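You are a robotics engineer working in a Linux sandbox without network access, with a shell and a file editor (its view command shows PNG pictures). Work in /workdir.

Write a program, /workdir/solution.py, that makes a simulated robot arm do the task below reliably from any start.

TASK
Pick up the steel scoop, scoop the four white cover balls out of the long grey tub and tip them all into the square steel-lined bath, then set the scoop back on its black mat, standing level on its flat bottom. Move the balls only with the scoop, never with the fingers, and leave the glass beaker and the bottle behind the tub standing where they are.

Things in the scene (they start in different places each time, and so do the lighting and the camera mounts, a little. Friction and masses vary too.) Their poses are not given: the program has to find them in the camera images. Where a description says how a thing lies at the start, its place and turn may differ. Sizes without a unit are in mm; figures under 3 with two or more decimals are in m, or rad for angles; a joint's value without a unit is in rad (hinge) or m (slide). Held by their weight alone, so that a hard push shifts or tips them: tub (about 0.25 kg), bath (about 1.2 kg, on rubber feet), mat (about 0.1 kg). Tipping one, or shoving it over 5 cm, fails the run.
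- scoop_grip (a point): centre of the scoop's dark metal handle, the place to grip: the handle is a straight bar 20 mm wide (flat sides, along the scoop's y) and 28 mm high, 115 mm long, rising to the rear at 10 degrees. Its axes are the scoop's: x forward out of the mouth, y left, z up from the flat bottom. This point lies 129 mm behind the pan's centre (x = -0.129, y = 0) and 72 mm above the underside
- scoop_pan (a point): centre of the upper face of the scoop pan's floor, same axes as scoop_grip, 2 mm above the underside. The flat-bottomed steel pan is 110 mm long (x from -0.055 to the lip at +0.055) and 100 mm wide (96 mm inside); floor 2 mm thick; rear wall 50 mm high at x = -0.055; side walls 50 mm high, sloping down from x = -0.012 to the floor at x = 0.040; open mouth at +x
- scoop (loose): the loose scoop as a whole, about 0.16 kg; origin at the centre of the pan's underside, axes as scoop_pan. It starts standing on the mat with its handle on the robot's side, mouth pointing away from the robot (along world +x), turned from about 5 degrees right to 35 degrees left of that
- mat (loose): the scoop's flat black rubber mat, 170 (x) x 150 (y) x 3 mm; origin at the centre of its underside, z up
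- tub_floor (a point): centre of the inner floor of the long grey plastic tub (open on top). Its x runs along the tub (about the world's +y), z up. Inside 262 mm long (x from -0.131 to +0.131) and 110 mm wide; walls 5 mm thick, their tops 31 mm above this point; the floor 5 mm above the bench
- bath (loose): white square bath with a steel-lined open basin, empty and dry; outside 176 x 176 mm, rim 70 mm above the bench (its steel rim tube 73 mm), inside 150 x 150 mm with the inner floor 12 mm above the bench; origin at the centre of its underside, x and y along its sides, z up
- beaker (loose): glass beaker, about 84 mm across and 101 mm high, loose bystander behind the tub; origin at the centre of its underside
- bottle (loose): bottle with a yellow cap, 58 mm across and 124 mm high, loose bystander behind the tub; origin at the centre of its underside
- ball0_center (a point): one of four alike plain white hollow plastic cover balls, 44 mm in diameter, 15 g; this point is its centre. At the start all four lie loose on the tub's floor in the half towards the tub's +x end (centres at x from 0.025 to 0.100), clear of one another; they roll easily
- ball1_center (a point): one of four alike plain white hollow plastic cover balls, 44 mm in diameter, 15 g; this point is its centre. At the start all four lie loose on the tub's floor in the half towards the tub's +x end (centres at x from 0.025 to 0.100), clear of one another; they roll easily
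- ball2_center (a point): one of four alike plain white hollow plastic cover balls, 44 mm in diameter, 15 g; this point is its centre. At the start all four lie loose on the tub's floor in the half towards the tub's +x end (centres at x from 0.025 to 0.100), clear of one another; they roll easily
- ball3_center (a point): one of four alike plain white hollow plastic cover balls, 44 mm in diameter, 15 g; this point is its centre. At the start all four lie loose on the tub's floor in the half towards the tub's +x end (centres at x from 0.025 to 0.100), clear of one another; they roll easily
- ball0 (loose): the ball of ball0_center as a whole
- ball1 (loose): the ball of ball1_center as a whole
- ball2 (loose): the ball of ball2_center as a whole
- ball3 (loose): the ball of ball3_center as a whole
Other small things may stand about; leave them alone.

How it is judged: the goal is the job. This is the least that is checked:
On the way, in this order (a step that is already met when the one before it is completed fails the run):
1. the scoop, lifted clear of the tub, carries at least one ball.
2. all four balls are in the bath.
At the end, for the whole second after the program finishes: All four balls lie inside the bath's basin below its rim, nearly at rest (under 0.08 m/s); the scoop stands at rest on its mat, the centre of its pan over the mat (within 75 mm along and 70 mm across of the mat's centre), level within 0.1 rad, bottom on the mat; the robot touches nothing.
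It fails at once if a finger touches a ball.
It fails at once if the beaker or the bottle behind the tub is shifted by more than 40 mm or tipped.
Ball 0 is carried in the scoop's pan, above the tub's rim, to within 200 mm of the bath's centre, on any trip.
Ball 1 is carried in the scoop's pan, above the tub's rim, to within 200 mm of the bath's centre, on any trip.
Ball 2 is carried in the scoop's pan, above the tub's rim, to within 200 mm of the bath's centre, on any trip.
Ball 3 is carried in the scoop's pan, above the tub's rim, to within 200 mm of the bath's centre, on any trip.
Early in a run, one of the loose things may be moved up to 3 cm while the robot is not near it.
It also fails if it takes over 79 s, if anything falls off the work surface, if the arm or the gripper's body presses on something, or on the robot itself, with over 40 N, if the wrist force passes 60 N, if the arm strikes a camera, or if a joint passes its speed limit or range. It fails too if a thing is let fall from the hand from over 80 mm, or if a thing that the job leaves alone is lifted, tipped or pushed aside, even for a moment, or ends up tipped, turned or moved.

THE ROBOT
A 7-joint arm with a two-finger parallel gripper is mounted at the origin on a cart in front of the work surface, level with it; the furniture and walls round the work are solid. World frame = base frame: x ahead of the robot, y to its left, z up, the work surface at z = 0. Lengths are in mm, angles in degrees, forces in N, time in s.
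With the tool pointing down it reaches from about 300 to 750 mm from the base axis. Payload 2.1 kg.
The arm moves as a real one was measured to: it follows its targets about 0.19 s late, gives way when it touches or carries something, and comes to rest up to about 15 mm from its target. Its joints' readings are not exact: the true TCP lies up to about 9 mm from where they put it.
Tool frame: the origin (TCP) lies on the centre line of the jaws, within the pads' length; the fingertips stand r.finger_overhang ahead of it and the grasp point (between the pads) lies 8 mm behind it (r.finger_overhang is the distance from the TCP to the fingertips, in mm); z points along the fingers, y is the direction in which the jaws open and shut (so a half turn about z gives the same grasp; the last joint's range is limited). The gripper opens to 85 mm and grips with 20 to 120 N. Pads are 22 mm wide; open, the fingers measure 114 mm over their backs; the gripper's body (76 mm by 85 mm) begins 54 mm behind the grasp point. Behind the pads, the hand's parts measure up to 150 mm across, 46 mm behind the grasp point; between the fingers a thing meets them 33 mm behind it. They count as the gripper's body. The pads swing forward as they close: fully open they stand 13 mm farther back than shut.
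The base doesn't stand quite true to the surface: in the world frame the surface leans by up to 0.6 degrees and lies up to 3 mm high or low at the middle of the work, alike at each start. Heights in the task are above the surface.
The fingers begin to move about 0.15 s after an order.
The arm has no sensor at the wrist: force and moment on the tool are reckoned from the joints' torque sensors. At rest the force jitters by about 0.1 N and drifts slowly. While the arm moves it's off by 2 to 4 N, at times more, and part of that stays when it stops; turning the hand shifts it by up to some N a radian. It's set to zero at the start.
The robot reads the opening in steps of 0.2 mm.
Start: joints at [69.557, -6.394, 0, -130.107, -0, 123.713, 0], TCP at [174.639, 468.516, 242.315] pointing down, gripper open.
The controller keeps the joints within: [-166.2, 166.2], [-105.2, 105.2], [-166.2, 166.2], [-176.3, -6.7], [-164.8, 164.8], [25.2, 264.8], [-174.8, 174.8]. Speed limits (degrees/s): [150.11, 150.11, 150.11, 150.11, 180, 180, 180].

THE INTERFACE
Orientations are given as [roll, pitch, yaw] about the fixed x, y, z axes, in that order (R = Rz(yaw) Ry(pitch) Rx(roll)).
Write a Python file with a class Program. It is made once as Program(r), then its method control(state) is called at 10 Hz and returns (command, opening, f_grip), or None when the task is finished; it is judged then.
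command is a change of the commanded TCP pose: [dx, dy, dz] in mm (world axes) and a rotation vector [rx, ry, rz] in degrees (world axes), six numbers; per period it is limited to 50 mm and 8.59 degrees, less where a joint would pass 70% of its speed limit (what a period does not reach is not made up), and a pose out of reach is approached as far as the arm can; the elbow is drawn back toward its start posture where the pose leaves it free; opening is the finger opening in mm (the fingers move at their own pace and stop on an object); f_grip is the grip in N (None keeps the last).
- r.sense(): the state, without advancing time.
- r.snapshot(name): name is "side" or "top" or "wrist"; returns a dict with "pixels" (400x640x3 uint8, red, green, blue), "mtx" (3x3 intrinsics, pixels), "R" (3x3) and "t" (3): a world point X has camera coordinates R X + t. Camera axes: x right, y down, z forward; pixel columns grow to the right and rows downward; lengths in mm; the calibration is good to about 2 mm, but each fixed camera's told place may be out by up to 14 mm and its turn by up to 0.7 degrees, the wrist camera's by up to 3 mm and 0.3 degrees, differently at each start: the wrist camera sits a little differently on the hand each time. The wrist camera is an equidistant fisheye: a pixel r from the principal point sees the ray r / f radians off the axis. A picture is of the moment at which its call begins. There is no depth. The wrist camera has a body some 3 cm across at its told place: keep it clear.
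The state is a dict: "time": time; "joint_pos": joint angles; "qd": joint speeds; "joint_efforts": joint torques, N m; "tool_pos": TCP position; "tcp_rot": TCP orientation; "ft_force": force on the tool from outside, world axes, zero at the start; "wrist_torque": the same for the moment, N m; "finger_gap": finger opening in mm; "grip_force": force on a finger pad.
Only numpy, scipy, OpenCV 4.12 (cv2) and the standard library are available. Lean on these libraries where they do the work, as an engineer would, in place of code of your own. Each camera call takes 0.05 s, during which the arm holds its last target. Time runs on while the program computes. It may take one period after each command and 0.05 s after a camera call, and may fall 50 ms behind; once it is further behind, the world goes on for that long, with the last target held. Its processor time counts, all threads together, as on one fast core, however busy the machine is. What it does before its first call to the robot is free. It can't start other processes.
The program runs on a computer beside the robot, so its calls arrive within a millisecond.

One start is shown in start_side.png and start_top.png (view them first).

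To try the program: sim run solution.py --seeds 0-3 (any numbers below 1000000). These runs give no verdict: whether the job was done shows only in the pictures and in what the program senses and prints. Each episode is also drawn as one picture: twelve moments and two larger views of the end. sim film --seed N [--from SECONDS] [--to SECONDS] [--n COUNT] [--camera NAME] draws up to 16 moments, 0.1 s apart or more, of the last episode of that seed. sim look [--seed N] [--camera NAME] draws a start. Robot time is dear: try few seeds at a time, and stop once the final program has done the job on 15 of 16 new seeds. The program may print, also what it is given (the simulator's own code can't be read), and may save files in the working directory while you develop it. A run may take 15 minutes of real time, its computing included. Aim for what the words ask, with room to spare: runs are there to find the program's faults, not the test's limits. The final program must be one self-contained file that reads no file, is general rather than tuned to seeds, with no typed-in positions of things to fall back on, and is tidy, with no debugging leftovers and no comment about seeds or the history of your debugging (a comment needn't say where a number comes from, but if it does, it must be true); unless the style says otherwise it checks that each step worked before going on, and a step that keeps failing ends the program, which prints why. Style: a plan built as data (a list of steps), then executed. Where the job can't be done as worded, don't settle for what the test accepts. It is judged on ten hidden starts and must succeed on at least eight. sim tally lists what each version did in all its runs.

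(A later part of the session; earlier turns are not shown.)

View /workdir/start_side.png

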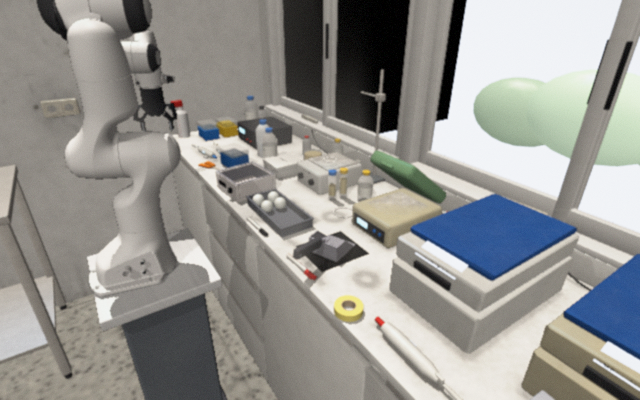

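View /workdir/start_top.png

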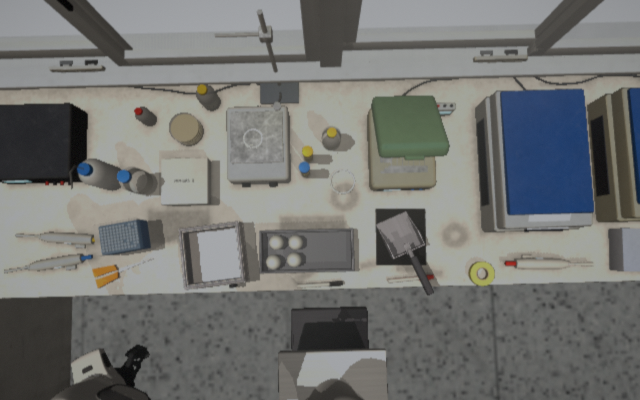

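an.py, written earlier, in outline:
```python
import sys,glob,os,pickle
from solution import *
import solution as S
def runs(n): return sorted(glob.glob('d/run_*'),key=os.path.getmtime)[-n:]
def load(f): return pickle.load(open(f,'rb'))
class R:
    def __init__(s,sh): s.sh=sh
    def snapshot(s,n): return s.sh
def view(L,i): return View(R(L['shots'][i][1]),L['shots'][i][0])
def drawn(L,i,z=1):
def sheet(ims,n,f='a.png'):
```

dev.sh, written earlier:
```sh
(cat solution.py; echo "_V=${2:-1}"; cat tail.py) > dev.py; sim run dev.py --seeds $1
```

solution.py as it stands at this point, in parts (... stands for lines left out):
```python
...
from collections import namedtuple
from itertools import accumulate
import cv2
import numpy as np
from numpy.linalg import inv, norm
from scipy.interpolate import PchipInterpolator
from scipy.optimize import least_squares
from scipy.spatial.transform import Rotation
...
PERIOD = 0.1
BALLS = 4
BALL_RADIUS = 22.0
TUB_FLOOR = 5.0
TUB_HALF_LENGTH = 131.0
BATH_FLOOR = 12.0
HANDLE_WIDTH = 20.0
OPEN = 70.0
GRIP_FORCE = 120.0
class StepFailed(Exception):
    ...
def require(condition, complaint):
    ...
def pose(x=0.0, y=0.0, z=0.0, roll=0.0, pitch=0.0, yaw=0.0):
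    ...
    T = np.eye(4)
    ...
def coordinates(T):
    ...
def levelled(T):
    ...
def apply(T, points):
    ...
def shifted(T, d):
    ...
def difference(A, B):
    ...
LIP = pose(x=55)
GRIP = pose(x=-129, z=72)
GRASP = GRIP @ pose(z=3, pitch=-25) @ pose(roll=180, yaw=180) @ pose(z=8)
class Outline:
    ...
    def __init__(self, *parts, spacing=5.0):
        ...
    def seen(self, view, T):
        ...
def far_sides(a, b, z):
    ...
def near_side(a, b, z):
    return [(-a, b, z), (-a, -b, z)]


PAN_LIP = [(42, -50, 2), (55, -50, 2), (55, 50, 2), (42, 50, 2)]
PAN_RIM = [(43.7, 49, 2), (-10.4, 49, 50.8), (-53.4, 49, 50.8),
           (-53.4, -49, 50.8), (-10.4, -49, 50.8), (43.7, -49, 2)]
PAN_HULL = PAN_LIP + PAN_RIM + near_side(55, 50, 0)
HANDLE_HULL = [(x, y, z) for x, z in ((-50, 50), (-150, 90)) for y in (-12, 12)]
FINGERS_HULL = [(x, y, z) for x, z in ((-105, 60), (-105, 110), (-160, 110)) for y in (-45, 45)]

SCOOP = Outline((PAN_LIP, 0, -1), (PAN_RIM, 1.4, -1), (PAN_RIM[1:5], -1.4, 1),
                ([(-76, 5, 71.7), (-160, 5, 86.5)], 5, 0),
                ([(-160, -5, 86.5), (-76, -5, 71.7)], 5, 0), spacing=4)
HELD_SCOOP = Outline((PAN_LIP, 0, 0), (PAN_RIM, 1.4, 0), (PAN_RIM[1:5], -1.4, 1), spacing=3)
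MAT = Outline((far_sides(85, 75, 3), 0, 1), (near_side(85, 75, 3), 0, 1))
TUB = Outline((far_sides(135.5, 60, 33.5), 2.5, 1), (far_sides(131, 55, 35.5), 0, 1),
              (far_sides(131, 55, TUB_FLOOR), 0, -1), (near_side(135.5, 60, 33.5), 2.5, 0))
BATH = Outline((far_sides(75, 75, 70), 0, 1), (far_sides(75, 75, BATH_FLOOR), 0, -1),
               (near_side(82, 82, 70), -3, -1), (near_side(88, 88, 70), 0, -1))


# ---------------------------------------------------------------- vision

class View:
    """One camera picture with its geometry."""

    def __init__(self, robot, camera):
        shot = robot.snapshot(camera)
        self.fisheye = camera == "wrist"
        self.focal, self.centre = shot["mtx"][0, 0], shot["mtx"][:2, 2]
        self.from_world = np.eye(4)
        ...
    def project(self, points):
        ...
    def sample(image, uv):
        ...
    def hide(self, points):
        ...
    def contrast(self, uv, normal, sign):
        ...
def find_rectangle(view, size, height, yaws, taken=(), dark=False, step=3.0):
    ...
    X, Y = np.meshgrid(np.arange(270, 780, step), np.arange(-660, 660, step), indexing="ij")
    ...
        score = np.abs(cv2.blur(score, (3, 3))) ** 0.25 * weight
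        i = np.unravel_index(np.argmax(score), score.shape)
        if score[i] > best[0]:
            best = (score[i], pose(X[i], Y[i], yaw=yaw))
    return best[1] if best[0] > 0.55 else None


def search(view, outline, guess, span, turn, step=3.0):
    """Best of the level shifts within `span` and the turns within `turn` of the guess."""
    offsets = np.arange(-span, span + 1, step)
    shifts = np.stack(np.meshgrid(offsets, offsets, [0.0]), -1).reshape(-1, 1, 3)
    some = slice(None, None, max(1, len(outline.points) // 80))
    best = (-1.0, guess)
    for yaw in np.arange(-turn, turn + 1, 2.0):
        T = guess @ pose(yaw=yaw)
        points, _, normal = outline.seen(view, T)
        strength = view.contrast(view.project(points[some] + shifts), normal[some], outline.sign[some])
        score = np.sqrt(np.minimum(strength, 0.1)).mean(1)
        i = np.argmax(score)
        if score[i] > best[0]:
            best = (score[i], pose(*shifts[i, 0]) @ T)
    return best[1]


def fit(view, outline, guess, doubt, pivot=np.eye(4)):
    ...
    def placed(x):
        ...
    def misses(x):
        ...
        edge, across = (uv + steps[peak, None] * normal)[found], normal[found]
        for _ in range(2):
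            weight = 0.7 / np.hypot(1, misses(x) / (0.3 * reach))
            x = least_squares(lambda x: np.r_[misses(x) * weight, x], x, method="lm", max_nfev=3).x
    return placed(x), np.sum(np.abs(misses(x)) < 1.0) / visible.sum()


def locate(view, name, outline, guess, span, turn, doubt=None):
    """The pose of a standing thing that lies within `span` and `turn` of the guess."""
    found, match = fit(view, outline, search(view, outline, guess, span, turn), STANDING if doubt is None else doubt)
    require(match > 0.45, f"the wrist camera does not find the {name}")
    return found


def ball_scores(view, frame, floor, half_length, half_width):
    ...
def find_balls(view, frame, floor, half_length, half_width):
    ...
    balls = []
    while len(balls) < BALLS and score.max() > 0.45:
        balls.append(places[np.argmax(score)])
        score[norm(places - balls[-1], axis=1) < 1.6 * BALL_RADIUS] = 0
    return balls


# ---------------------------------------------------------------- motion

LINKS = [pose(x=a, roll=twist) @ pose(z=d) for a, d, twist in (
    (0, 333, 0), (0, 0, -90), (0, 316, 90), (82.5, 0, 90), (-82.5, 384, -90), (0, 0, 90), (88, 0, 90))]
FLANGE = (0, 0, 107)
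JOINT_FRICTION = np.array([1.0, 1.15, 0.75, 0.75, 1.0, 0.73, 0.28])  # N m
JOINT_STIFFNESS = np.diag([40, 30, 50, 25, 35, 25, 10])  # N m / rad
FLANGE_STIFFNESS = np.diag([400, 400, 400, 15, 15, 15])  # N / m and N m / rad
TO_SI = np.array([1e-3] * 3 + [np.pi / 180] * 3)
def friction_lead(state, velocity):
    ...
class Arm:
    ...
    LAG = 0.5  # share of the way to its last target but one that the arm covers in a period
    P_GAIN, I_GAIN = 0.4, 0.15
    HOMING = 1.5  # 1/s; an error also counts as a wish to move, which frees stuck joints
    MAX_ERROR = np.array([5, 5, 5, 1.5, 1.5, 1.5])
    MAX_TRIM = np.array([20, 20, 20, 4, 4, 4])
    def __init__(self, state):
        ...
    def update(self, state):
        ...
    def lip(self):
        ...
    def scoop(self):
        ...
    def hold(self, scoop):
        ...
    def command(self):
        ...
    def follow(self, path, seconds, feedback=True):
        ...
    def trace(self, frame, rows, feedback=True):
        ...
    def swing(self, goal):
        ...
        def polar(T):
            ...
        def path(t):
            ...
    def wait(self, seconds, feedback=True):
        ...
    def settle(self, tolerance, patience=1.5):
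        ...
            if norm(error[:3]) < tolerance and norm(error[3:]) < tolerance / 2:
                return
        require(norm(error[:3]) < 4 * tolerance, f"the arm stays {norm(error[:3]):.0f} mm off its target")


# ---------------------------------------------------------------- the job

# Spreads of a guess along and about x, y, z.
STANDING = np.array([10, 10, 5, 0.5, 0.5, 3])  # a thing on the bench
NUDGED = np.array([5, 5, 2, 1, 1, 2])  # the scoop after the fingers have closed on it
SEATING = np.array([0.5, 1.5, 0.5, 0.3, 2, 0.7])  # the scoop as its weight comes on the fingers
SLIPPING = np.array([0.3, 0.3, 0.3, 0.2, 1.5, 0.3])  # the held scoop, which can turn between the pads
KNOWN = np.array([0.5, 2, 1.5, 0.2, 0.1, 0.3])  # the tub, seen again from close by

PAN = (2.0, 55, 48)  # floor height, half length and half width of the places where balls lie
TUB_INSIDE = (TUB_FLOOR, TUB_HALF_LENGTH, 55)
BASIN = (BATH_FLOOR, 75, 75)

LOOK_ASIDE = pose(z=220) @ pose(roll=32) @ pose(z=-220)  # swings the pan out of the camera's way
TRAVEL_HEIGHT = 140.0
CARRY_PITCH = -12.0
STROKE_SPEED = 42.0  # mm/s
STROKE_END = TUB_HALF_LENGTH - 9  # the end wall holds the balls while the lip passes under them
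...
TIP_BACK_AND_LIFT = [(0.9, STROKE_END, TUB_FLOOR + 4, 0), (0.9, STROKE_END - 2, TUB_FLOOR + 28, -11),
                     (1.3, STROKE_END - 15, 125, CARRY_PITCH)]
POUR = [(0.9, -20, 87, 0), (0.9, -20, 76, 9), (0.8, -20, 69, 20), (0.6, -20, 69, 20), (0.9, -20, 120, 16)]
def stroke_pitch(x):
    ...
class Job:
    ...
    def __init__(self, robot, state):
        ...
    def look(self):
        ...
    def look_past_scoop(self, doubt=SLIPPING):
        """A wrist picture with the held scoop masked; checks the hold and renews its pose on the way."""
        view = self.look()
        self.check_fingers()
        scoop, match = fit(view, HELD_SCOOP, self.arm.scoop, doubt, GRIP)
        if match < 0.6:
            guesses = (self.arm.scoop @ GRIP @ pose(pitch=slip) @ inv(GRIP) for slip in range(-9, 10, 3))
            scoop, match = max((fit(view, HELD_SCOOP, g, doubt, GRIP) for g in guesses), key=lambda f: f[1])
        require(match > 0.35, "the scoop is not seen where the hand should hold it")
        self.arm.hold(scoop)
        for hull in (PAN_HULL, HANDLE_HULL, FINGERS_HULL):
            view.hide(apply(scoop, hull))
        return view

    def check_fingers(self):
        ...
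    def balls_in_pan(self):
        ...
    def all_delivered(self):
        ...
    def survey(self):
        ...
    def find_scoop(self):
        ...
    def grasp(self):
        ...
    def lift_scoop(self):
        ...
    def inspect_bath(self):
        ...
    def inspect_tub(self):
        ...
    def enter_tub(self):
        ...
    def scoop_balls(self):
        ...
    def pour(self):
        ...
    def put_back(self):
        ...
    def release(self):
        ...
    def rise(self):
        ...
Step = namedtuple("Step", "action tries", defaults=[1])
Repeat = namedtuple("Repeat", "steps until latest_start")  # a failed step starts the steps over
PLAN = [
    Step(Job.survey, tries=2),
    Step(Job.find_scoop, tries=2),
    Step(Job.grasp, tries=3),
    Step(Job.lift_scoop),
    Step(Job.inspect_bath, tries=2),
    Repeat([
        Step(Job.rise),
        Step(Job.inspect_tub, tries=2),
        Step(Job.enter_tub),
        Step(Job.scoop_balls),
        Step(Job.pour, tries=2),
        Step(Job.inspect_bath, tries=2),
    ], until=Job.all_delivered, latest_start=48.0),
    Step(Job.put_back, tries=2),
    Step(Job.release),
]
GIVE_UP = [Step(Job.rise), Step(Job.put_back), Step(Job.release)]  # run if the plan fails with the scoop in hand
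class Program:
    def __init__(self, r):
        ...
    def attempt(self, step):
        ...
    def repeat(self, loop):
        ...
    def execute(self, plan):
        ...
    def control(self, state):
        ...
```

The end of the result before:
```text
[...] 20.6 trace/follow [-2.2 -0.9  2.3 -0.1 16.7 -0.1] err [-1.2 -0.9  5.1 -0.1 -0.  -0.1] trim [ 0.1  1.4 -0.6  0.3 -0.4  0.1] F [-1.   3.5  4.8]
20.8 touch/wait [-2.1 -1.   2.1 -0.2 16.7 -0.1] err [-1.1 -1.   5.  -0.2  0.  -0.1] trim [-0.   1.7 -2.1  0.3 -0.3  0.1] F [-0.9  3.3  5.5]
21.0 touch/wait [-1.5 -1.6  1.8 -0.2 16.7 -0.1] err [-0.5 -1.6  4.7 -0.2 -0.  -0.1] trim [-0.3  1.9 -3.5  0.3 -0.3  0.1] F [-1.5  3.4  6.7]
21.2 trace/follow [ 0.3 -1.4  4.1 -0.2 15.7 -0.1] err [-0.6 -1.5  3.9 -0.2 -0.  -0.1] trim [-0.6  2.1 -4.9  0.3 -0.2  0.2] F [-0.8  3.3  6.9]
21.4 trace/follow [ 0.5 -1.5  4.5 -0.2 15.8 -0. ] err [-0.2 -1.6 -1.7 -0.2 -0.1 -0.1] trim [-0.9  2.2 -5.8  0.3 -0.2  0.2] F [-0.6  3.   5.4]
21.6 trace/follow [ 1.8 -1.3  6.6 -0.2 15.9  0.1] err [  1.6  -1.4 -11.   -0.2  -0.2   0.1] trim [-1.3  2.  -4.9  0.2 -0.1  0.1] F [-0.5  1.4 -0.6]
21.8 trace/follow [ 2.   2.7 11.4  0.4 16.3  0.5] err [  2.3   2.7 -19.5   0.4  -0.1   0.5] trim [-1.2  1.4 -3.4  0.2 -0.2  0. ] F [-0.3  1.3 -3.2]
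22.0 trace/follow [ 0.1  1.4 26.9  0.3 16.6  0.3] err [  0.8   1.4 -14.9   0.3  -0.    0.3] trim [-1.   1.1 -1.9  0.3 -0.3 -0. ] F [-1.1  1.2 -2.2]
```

```bash
cd /workdir; sh dev.sh 1-4 0
cat > summ.py <<'E'
from an import *
def summ(f):
    L=load(f);T=L['ticks'];sh=L['shots']
    E=np.array([np.r_[coordinates(inv(t['tub'])@t['lip'])[:3],(inv(t['tub'])[:3,:3]@t['st']['ft_force'])] for t in T if 'scoop_balls' in t['step']] or [np.zeros(6)])
    i=E[:,2]<36;s=i&(E[:,0]>25)&(np.arange(len(E))<np.argmax(E[:,0]>115))
    q=np.array([t['st']['joint_pos'] for t in T])
    print(f,'t %.1f'%T[-1]['st']['time'],'|y| %.1f xmax %.1f z %.1f..%.1f'%(np.abs(E[i,1]).max(),E[i,0].max(),E[s,2].min(),E[s,2].max()),'q4 %.0f q6 %.0f..%.0f q7 %.0f'%(q[:,3].min(),q[:,5].min(),q[:,5].max(),q[:,6].max()))
    print('   match',{n:round(float(min(m for _,k,_,_,m,_ in L['fits'] if k==n)),2) for n in('MAT','SCOOP','HELD_SCOOP','TUB','BATH')},'slip %.1f'%max(abs(coordinates(inv(g)@x)[4]) for _,k,g,x,m,_ in L['fits'] if k=='HELD_SCOOP'))
    o=[]
    for j,F,a,b in L['balls']:
        v=view(L,j)
        if a[0]!=2:
            for h in (PAN_HULL,HANDLE_HULL,FINGERS_HULL): v.hide(apply(sh[j][4],h))
        p,sc=ball_scores(v,F,*a);r=[]
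        for k in range(len(b)+1):
            r.append(sc.max());sc[norm(p-p[np.argmax(sc)],axis=1)<35]=0
        o.append('%s %d(%s|%.2f)'%({2:'pan',5:'tub',12:'bath'}[a[0]],len(b),'%.2f'%r[-2] if len(b) else '',r[-1]))
    print('   ',*o)
    B=[x for _,k,g,x,m,_ in L['fits'] if k=='BATH'];print('    bath moved',coordinates(inv(B[0])@B[-1]))
    return L
if __name__=='__main__':
    ims=[]
    for f in runs(int(sys.argv[1])):
        L=summ(f);n=len(L['shots']);idx=[int(x) for x in sys.argv[2].split(',')]
        ims+=[drawn(L,i%n)[:260,190:560] for i in idx]
    sheet(ims,len(idx))
E
python3 summ.py 4 6,8,9,11,13
```

View /workdir/a.png

```text
seed 1: ran (47.5 s, 1.85 s of it while the program computed)
  peaks (forces smoothed over 0.04 s; joint_speed as a share of its limit): {'wrist_N': 3.11, 'joint_speed': 0.4}
  printed:
    d/run_214437401.pkl
seed 2: ran (39.01 s, 2.01 s of it while the program computed)
  peaks (forces smoothed over 0.04 s; joint_speed as a share of its limit): {'wrist_N': 16.43, 'joint_speed': 0.3}
  printed:
    Trying again after scoop_balls: the scoop came up empty
    Stopping: inspect_tub: a ball lies too near the tub's rear wall to get the lip behind it
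    Stopping: put_back: the arm stays 16 mm off its target
    d/run_214436793.pkl
seed 3: ran (46.98 s, 1.62 s of it while the program computed)
  peaks (forces smoothed over 0.04 s; joint_speed as a share of its limit): {'wrist_N': 2.88, 'joint_speed': 0.33}
  printed:
    d/run_214435833.pkl
seed 4: ran (45.63 s, 1.83 s of it while the program computed)
  peaks (forces smoothed over 0.04 s; joint_speed as a share of its limit): {'wrist_N': 3.13, 'joint_speed': 0.29}
  printed:
    d/run_214437002.pkl
seed 1 drawn, picture: /workdir/pics/film_19_1.png
seed 2 drawn, picture: /workdir/pics/film_19_2.png
seed 3 drawn, picture: /workdir/pics/film_19_3.png
seed 4 drawn, picture: /workdir/pics/film_19_4.png
4 run
d/run_214435833.pkl t 45.6 |y| 2.7 xmax 123.7 z 4.8..5.5 q4 -147 q6 75..145 q7 109
   match {'MAT': 0.96, 'SCOOP': 0.85, 'HELD_SCOOP': 0.09, 'TUB': 0.76, 'BATH': 0.88} slip 1.3
    bath 0(|0.26) tub 4(0.77|0.26) pan 3(0.53|0.45) pan 0(|0.34) bath 4(0.60|0.30) tub 0(|0.27)
    bath moved [-0.6 -0.5 -0.4  0.1  0.2 -0. ]
d/run_214436793.pkl t 37.7 |y| 1.5 xmax 123.2 z 4.6..5.8 q4 -153 q6 82..157 q7 112
   match {'MAT': 0.96, 'SCOOP': 0.87, 'HELD_SCOOP': 0.11, 'TUB': 0.6, 'BATH': 0.9} slip 1.3
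    bath 0(|0.32) tub 4(0.75|0.25) pan 0(|0.43) tub 2(0.55|0.26) tub 2(0.55|0.26)
    bath moved [ 0. -0.  0.  0.  0. -0.]
d/run_214437002.pkl t 44.3 |y| 2.8 xmax 122.8 z 4.3..5.3 q4 -157 q6 82..161 q7 115
   match {'MAT': 0.96, 'SCOOP': 0.84, 'HELD_SCOOP': 0.71, 'TUB': 0.94, 'BATH': 0.69} slip 1.3
    bath 0(|0.29) tub 4(0.73|0.32) pan 4(0.49|0.00) pan 0(|0.34) bath 4(0.65|0.34)
    bath moved [-1.3  0.6  1.1  0.1 -0.   0.2]
d/run_214437401.pkl t 46.1 |y| 2.4 xmax 123.1 z 4.2..5.7 q4 -162 q6 77..162 q7 110
   match {'MAT': 0.95, 'SCOOP': 0.85, 'HELD_SCOOP': 0.64, 'TUB': 0.91, 'BATH': 0.87} slip 1.2
    bath 0(|0.28) tub 4(0.80|0.31) pan 3(0.46|0.43) pan 0(|0.31) bath 4(0.64|0.33) tub 0(|0.33)
    bath moved [-1.2  0.3 -1.2  0.3  0.1  0. ]
```

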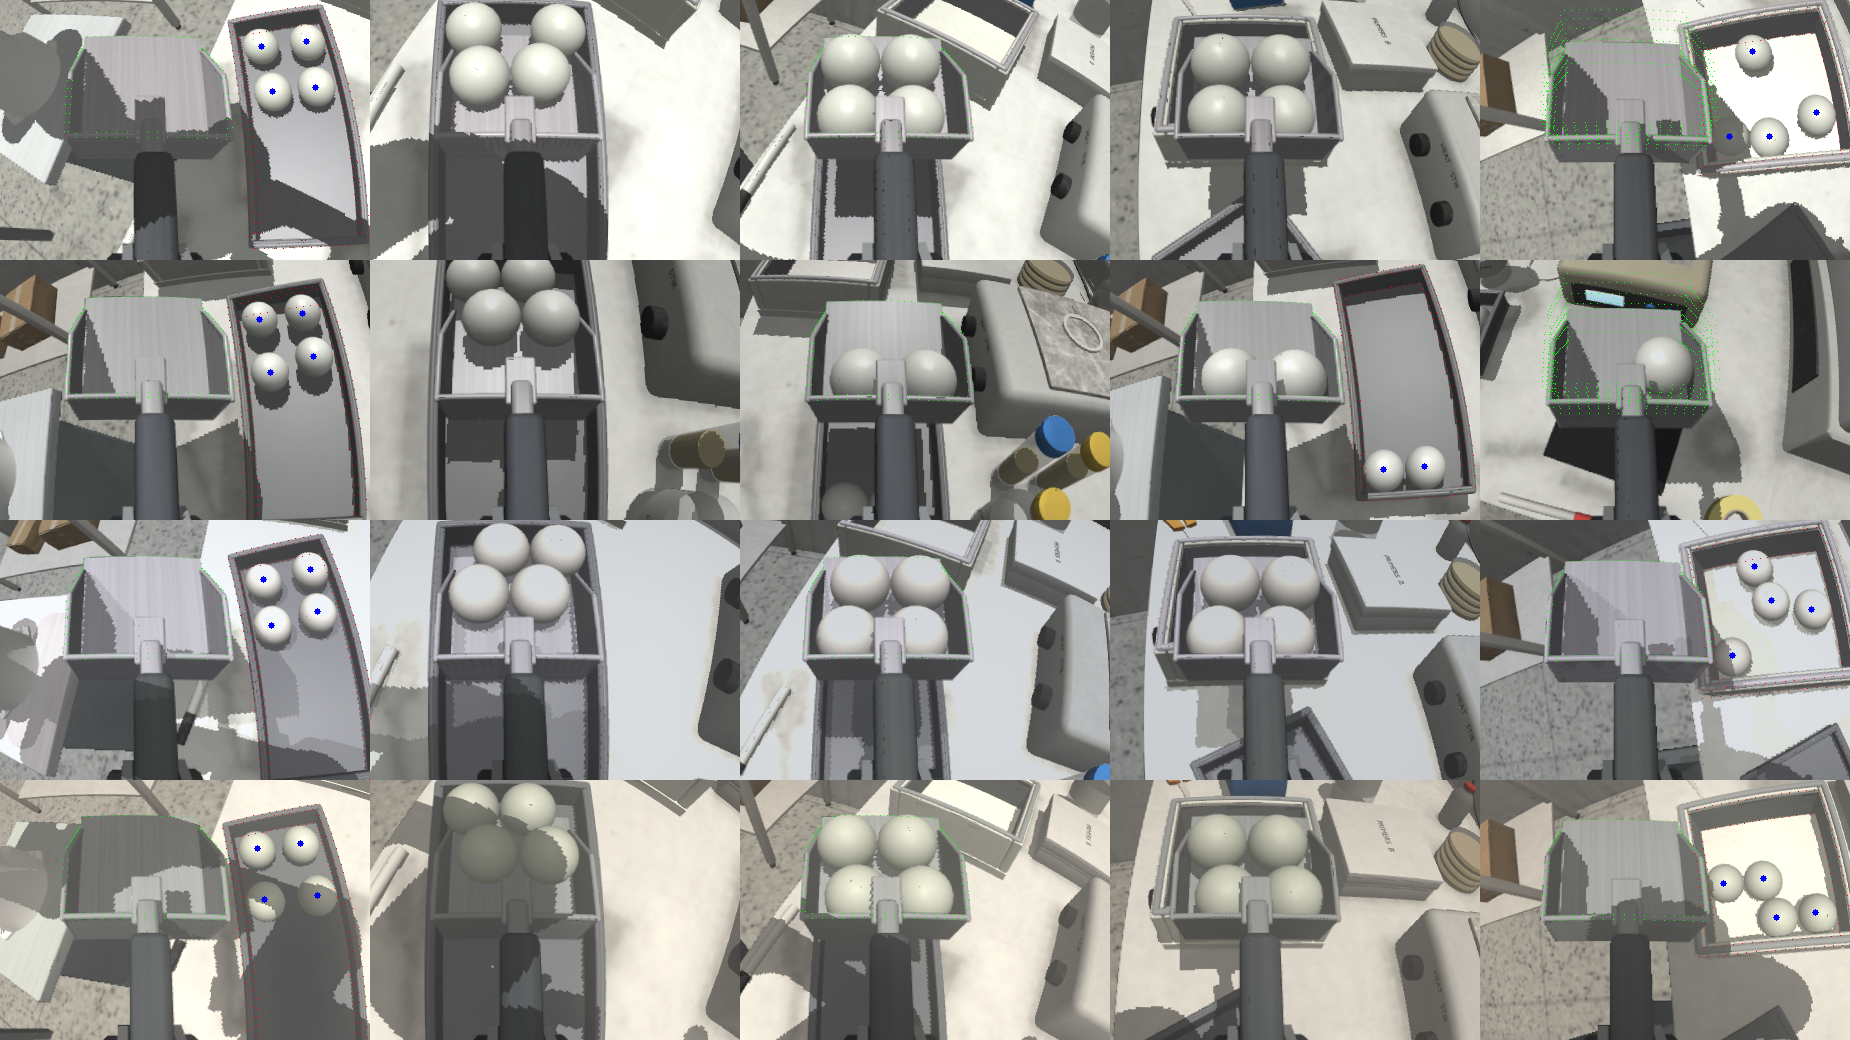

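```bash
cd /workdir; python3 -c "
from an import *
L=load('d/run_214436793.pkl')
sheet([drawn(L,6,3)[:900,900:1800],drawn(L,7,3)[:900,600:1500],drawn(L,11,3)[:900,900:1800],drawn(L,9,3)[:900,600:1500]],2)
for j,k,g,x,m,_ in L['fits']:
    if k=='TUB':print(j,coordinates(g),coordinates(x),m)"
```

View /workdir/a.png

```text
6 [546.  60.   0.   0.   0.  93.] [544.9  60.3  -2.5   0.3   0.1  92.9] 0.6703601108033241
7 [544.9  60.3  -2.5   0.3   0.1  92.9] [546.   60.4  -1.5   0.3   0.1  92.9] 0.6025641025641025
11 [543.   69.4  -1.5   0.3   0.1  92.9] [543.4  72.3  -4.9   0.7   0.6  92.9] 0.8389610389610389
12 [543.4  72.3  -4.9   0.7   0.6  92.9] [543.5  74.1  -5.2   0.9   1.3  92.9] 0.8981723237597912
```

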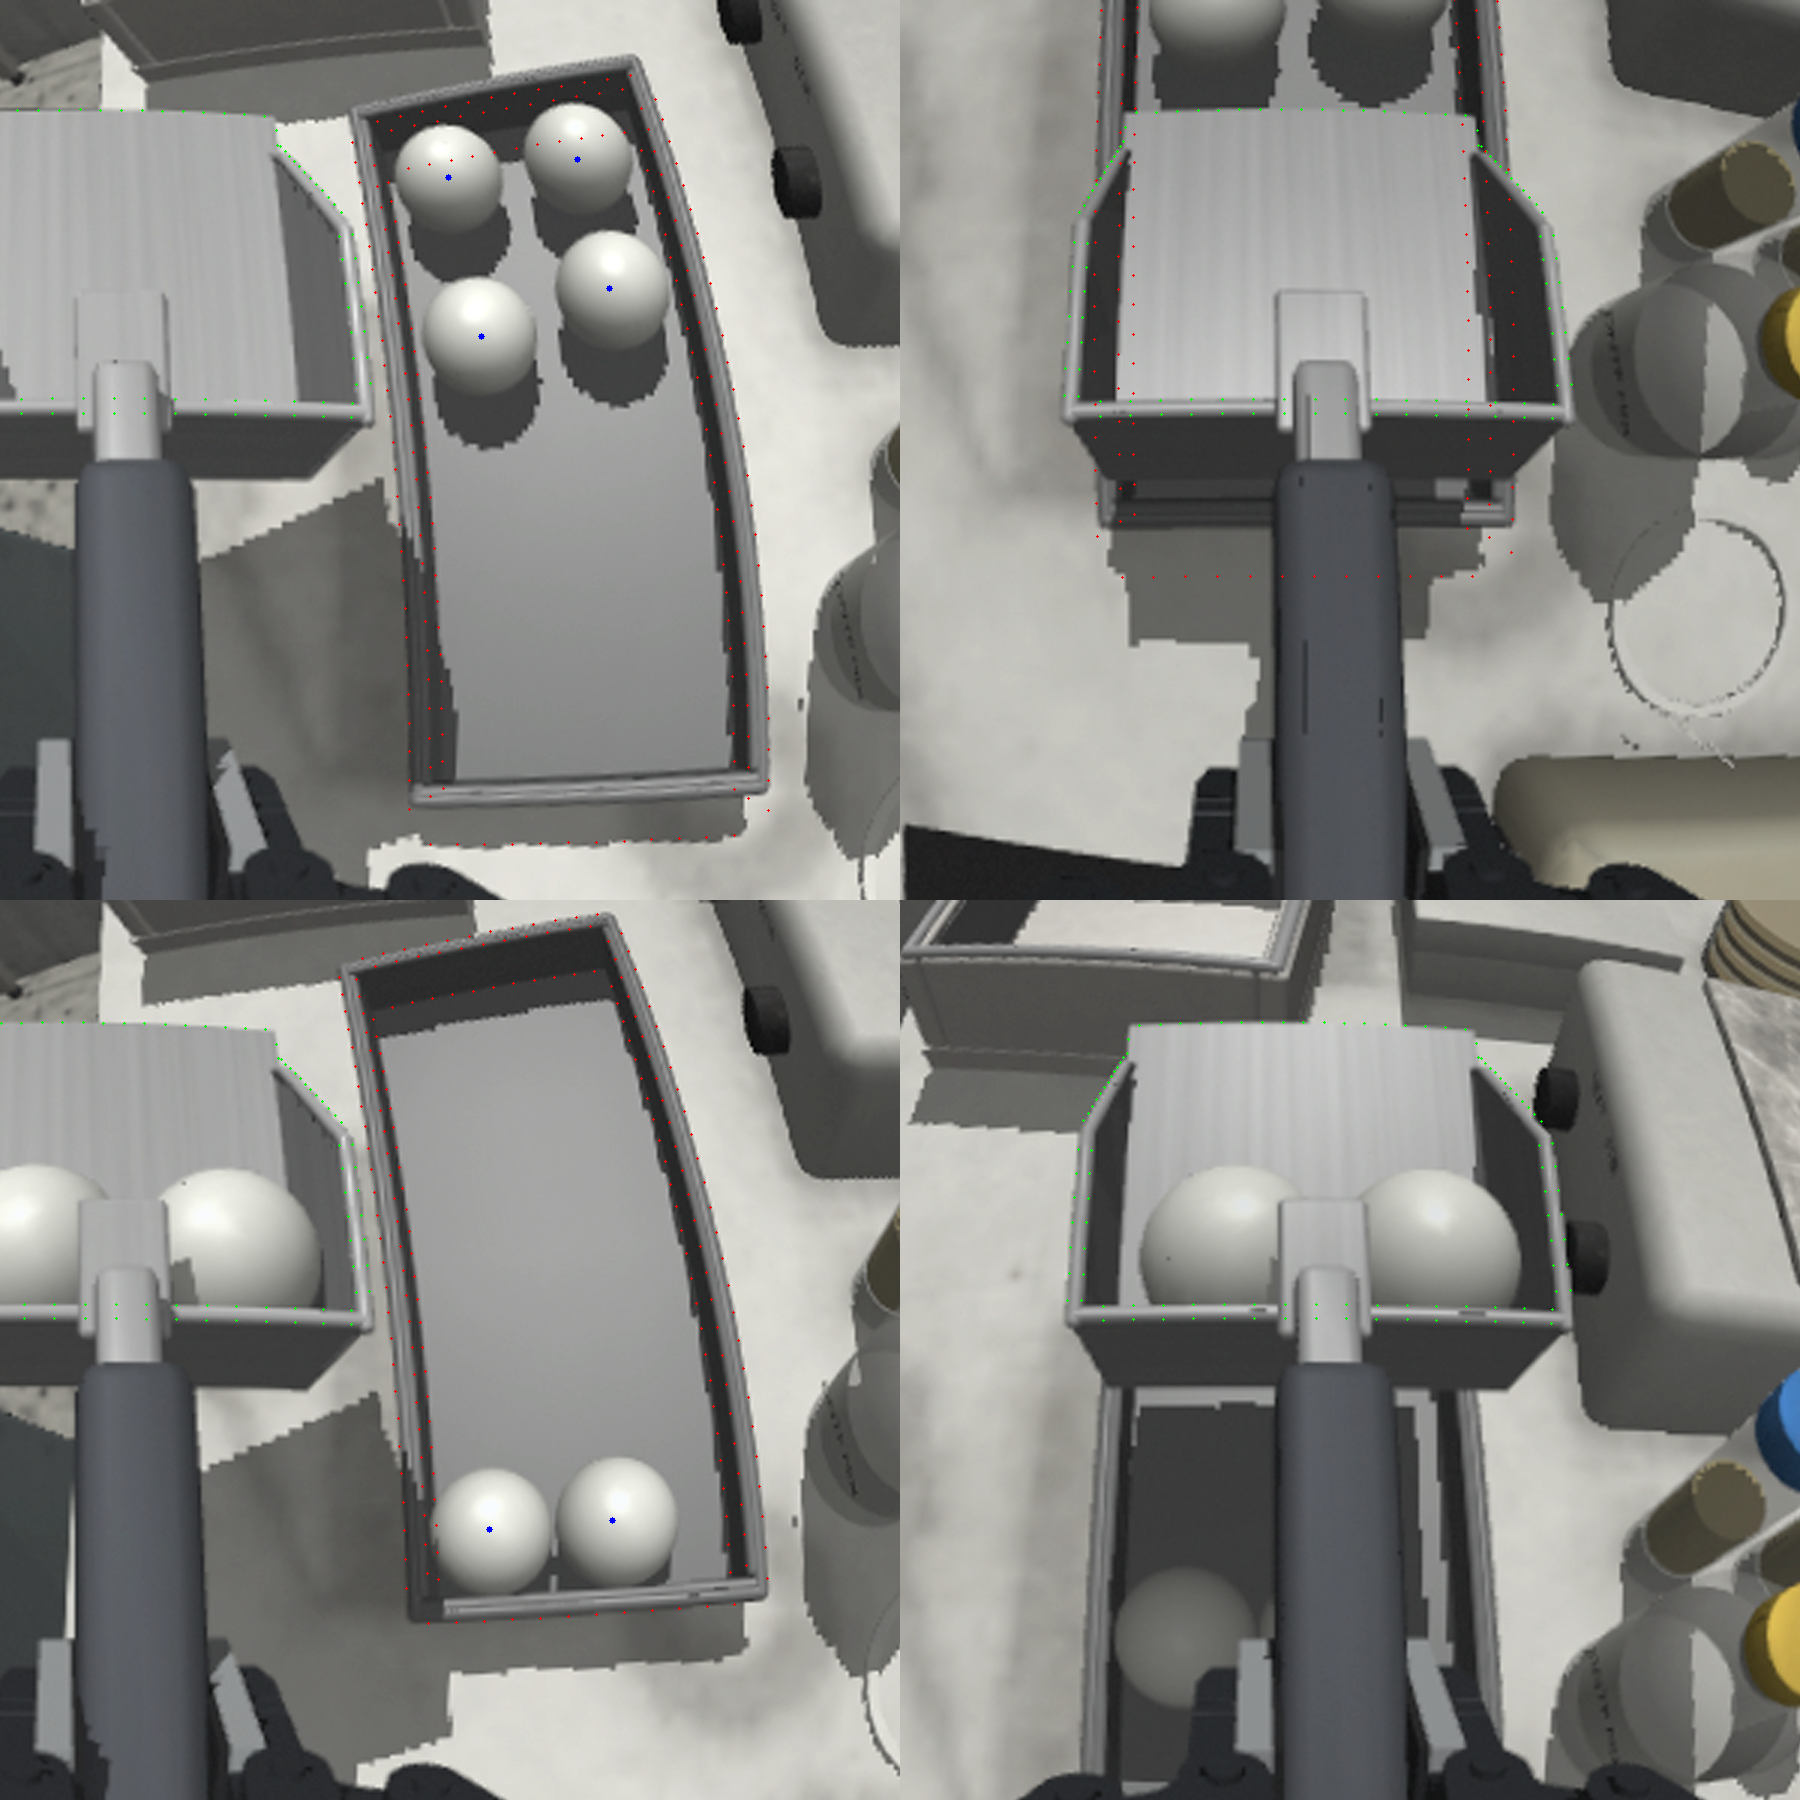

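```bash
cd /workdir; python3 - <<'E'
s=open('solution.py').read()
a=s.index('def search(');b=s.index('def fit(')
s=s[:a]+'''def search(view, outline, guess, span, turn, step, count, samples):
    """The `count` best distinct poses among level shifts within `span` and turns within `turn`."""
    offsets = np.arange(-span, span + 1, step)
    shifts = np.stack(np.meshgrid(offsets, offsets, [0.0]), -1).reshape(-1, 3)
    some = slice(None, None, max(1, len(outline.points) // samples))
    turned = [guess @ pose(yaw=yaw) for yaw in np.arange(-turn, turn + 1, 2.0)]
    scores = []
    for T in turned:
        points, _, normal = outline.seen(view, T)
        strength = view.contrast(view.project(points[some] + shifts[:, None]), normal[some], outline.sign[some])
        scores.append(np.sqrt(np.minimum(strength, 0.06)).mean(1))
    scores = np.array(scores)
    best = []
    for _ in range(count):
        i, j = np.unravel_index(np.argmax(scores), scores.shape)
        best.append(pose(*shifts[j]) @ turned[i])
        scores[:, norm(shifts - shifts[j], axis=1) < 4.5] = -1
    return best


'''+s[b:]
a=s.index('def locate(');b=s.index('# ---------------------------------------------------------------- motion')
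s=s[:a]+'''def best_fit(view, outline, guesses, doubt, pivot=np.eye(4)):
    return max((fit(view, outline, guess, doubt, pivot) for guess in guesses), key=lambda result: result[1])


def locate(view, name, outline, guess, span, turn, doubt=STANDING):
    """The pose of a standing thing that lies within `span` and `turn` of the guess.

    Shadows make edges parallel to the true ones, so several rival poses are fitted, in two rounds."""
    rough, _ = best_fit(view, outline, search(view, outline, guess, span, turn, 3.0, 3, 80), doubt)
    rivals = search(view, outline, rough, min(span, 27), 0, 1.0, 5, 200)
    found, match = best_fit(view, outline, rivals, doubt)
    require(match > 0.5, f"the wrist camera does not find the {name}")
    return found


def ball_scores(view, frame, floor, half_length, half_width):
    """Places on a floor, in `frame`, with the share of a ball's unhidden contour that shows round each."""
    xs, ys = (np.arange(BALL_RADIUS - 5 - h, h - BALL_RADIUS + 5.1, 1.5) for h in (half_length, half_width))
    places = np.stack(np.meshgrid(xs, ys, [floor + BALL_RADIUS]), -1).reshape(-1, 3)
    centres = apply(frame, places)
    ray = (centres - view.eye) / norm(centres - view.eye, axis=1, keepdims=True)
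    u = np.cross(ray, frame[:3, 1])
    u /= norm(u, axis=1, keepdims=True)
    angles = np.linspace(0, 2 * np.pi, 48, endpoint=False)[:, None]
    ring = np.cos(angles) * u[:, None] + np.sin(angles) * np.cross(ray, u)[:, None]
    uv = view.project(centres[:, None] + BALL_RADIUS * ring)
    normal = uv - view.project(centres)[:, None]
    normal /= norm(normal, axis=2, keepdims=True)
    g = view.sample(view.slope, uv)
    size = norm(g, axis=2)
    alignment = np.abs((g * normal).sum(2)) / (size + 1e-6)
    shown = (alignment ** 24 * np.minimum(size / 0.02, 1)).mean(1)
    return places, shown / np.maximum(view.sample(view.clear, uv).mean(1), 0.55)


def find_balls(view, frame, floor, half_length, half_width):
    """Centres, in `frame`, of the balls that lie on its floor."""
    places, score = ball_scores(view, frame, floor, half_length, half_width)
    balls = []
    while len(balls) < BALLS and score.max() > 0.4:
        balls.append(places[np.argmax(score)])
        score[norm(places - balls[-1], axis=1) < 1.6 * BALL_RADIUS] = 0
    return balls


'''+s[b:]
# move spreads ahead of their use
a=s.index('# Spreads of a guess');b=s.index('PAN = (2.0')
blk=s[a:b];s=s[:a]+s[b:]
s=s.replace("class View:",blk+"\nclass View:")
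s=s.replace("(far_sides(131, 55, TUB_FLOOR), 0, -1), (near_side(135.5, 60, 33.5), 2.5, 0))","""(far_sides(131, 55, TUB_FLOOR), 0, -1),
              (near_side(135.5, 60, 33.5), 2.5, 0), (near_side(131, 55, 35.5), 0, 0))
TUB_END = Outline((far_sides(135.5, 60, 33.5)[1:3], 2.5, 1), (far_sides(131, 55, 35.5)[1:3], 0, 1), spacing=3)""")
s=s.replace("FINGERS_HULL = [(x, y, z) for x, z in ((-105, 60), (-105, 110), (-160, 110)) for y in (-45, 45)]","""FINGERS_HULL = [(x, side * y, z) for x, y, z in ((-108, 25, 60), (-122, 70, 110), (-180, 80, 130)) for side in (-1, 1)]
BACK_HULL = near_side(53.4, 50, 51) + near_side(55, 50, 0)
BRACKET_HULL = [(x, y, 54) for x in (-60, -31) for y in (-9, 9)]""")
s=s.replace("""            scoop, match = max((fit(view, HELD_SCOOP, g, doubt, GRIP) for g in guesses), key=lambda f: f[1])
""","""            scoop, match = best_fit(view, HELD_SCOOP, guesses, doubt, GRIP)
""")
open('solution.py','w').write(s)
E
cat > t4.py <<'E'
from an import *
import time
rng=np.random.default_rng(0)
ims=[]
for f in runs(20):
    L=load(f);sh=L['shots'];o=[]
    for j,F,a,b in L['balls']:
        v=view(L,j)
        for h in (PAN_HULL,HANDLE_HULL,FINGERS_HULL) if a[0]!=2 else (BACK_HULL,BRACKET_HULL): v.hide(apply(sh[j][4],h))
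        if a[0]!=2:
            O=TUB if a[0]==5 else BATH;r=[];t=time.time()
            for k in range(4):
                g=pose(*F[:2,3]+rng.uniform(-40,40,2),rng.uniform(-6,2),yaw=coordinates(F)[5]+rng.uniform(-3,3))
                T=locate(v,'',O,g,66,6);r.append(coordinates(inv(levelled(F))@T))
            r=np.array(r);m=fit(v,O,T,STANDING)[1]
            print(f[-13:],j,'tub' if a[0]==5 else 'bath',r.mean(0),'spread',np.ptp(r,axis=0),'%.2f'%m,'%.2fs'%((time.time()-t)/4),*(['end']+['%.2f'%fit(v,TUB_END,T@pose(x=d),KNOWN*[4,0,0,0,0,0]+.01)[1] for d in(0,-8,-16,8)] if a[0]==5 else []));F=T
        p,sc=ball_scores(v,F,*a);r=[]
        for k in range(5):
            r.append(sc.max());sc[norm(p-p[np.argmax(sc)],axis=1)<35]=0
        o.append('%s %s'%({2:'pan',5:'tub',12:'bath'}[a[0]],np.int32(np.array(r)*100)))
        if len(ims)<4: ims.append(np.uint8(v.grey*(.5+.5*v.clear)))
    print('      ',*o)
sheet(ims,2)
E
python3 t4.py
```

View /workdir/a.png

```text
214090303.pkl 5 bath [-0.1  0.1  0.1  0.5  0.4  0. ] spread [0.  0.  0.1 0.  0.  0. ] 0.93 0.51s
214090303.pkl 6 tub [-0.1  0.2 -0.2  1.  -0.7  0. ] spread [0.  0.  0.  0.1 0.  0. ] 0.70 0.52s end 1.00 0.49 0.00 0.55
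214090303.pkl 13 bath [ 0.1  0.7  2.8  0.3  0.3 -0. ] spread [ 0.4  3.1 11.8  0.1  0.6  0.1] 0.90 0.41s
       bath [20 19 18 16 13] tub [77 75 74 73 19] pan [70 61 51 44  0] pan [25 19 17 13  0] bath [81 78 71 63 25]
214345141.pkl 5 tub [ 0.5  0.   0.1  0.1  1.  -0.1] spread [0.1 0.  0.  0.  0.  0. ] 0.94 0.41s end 1.00 0.53 0.00 0.51
       tub [73 72 72 70 22]
214345855.pkl 5 tub [-0.   0.1  0.4  0.7  0.6 -0. ] spread [0.1 0.  0.  0.  0.  0. ] 0.95 0.42s end 1.00 0.50 0.00 0.47
       tub [76 74 74 69 29]
214349250.pkl 5 tub [13.   0.2 -0.8  0.8  0.8 -0. ] spread [0.5 0.  0.2 0.  0.1 0. ] 0.83 0.41s end 0.74 0.50 0.00 0.24
       tub [78 76 76 70 19]
214435833.pkl 5 bath [-0.1 -0.   0.1 -0.2  0.6 -0. ] spread [0. 0. 0. 0. 0. 0.] 0.91 0.39s
214435833.pkl 6 tub [ 0.4  0.   0.1  0.2  0.9 -0. ] spread [0. 0. 0. 0. 0. 0.] 0.92 0.35s end 1.00 0.53 0.00 0.47
214435833.pkl 13 bath [ 0.2 -0.  -0.3  0.   0.6  0. ] spread [0.  0.  0.1 0.  0.  0. ] 0.88 0.29s
214435833.pkl 14 tub [ 0.7  0.  -0.3  0.3  1.2 -0. ] spread [0.1 0.  0.1 0.  0.1 0. ] 0.97 0.29s end 1.00 0.50 0.00 0.47
       bath [20 20 19 17 17] tub [72 72 70 70 21] pan [74 57 50 47  0] pan [23 22 16 16  0] bath [77 71 67 63 25] tub [20 19 18 18 17]
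214436793.pkl 5 bath [ 0.1 -0.1 -0.3  0.   0.3  0. ] spread [0.1 0.  0.2 0.  0.  0. ] 0.91 0.28s
214436793.pkl 6 tub [12.2  0.2 -1.3  0.8  0.9  0. ] spread [0.3 0.  0.1 0.  0.1 0. ] 0.83 0.35s end 0.74 0.50 0.00 0.22
214436793.pkl 11 tub [ 0.6  0.  -0.1  0.8  0.9 -0. ] spread [0.1 0.  0.4 0.1 0.3 0. ] 0.85 0.33s end 0.74 0.51 0.00 0.22
214436793.pkl 12 tub [-1.3 -0.1  0.6  0.7  0.9 -0. ] spread [0.  0.  0.1 0.  0.  0. ] 0.86 0.37s end 0.74 0.50 0.00 0.24
       bath [25 20 18 17 17] tub [77 77 76 70 20] pan [60 52 22 19  0] tub [75 64 19 19 13] tub [79 67 19 19 18]
214437002.pkl 5 bath [ 2.6 -0.5 -3.4 -0.1  0.5 -0.1] spread [0.6 0.  0.7 0.1 0.6 0. ] 0.96 0.30s
214437002.pkl 6 tub [ 0.2  0.1  0.1  0.6  0.8 -0. ] spread [0.  0.  0.  0.  0.1 0. ] 0.94 0.29s end 1.00 0.51 0.00 0.47
214437002.pkl 13 bath [ 3.2 -0.6 -3.1  0.1  0.4 -0.1] spread [ 0.3  2.7 11.4  0.2  0.6  0. ] 0.90 0.28s
       bath [21 21 20 19 13] tub [74 71 68 67 27] pan [72 71 51 49  0] pan [21 19 18 16  2] bath [75 73 68 68 28]
214437401.pkl 5 bath [-0.1  0.   0.1 -0.4  0.7 -0. ] spread [0. 0. 0. 0. 0. 0.] 0.87 0.28s
214437401.pkl 6 tub [-0.   0.1  0.4  0.8  0.6 -0. ] spread [0.1 0.  0.1 0.  0.  0. ] 0.92 0.30s end 1.00 0.53 0.00 0.47
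214437401.pkl 13 bath [ 0.2  0.  -0.3  0.2  0.4  0. ] spread [0. 0. 0. 0. 0. 0.] 0.98 0.40s
214437401.pkl 14 tub [ 0.1 -0.   0.2  0.9  0.8 -0. ] spread [1.6 0.  0.7 0.1 0.5 0. ] 0.95 0.29s end 1.00 0.50 0.00 0.47
       bath [21 20 18 17 12] tub [88 77 76 70 27] pan [66 62 51 50  0] pan [24 20 17 13  0] bath [78 76 74 64 25] tub [24 19 18 18 18]
```

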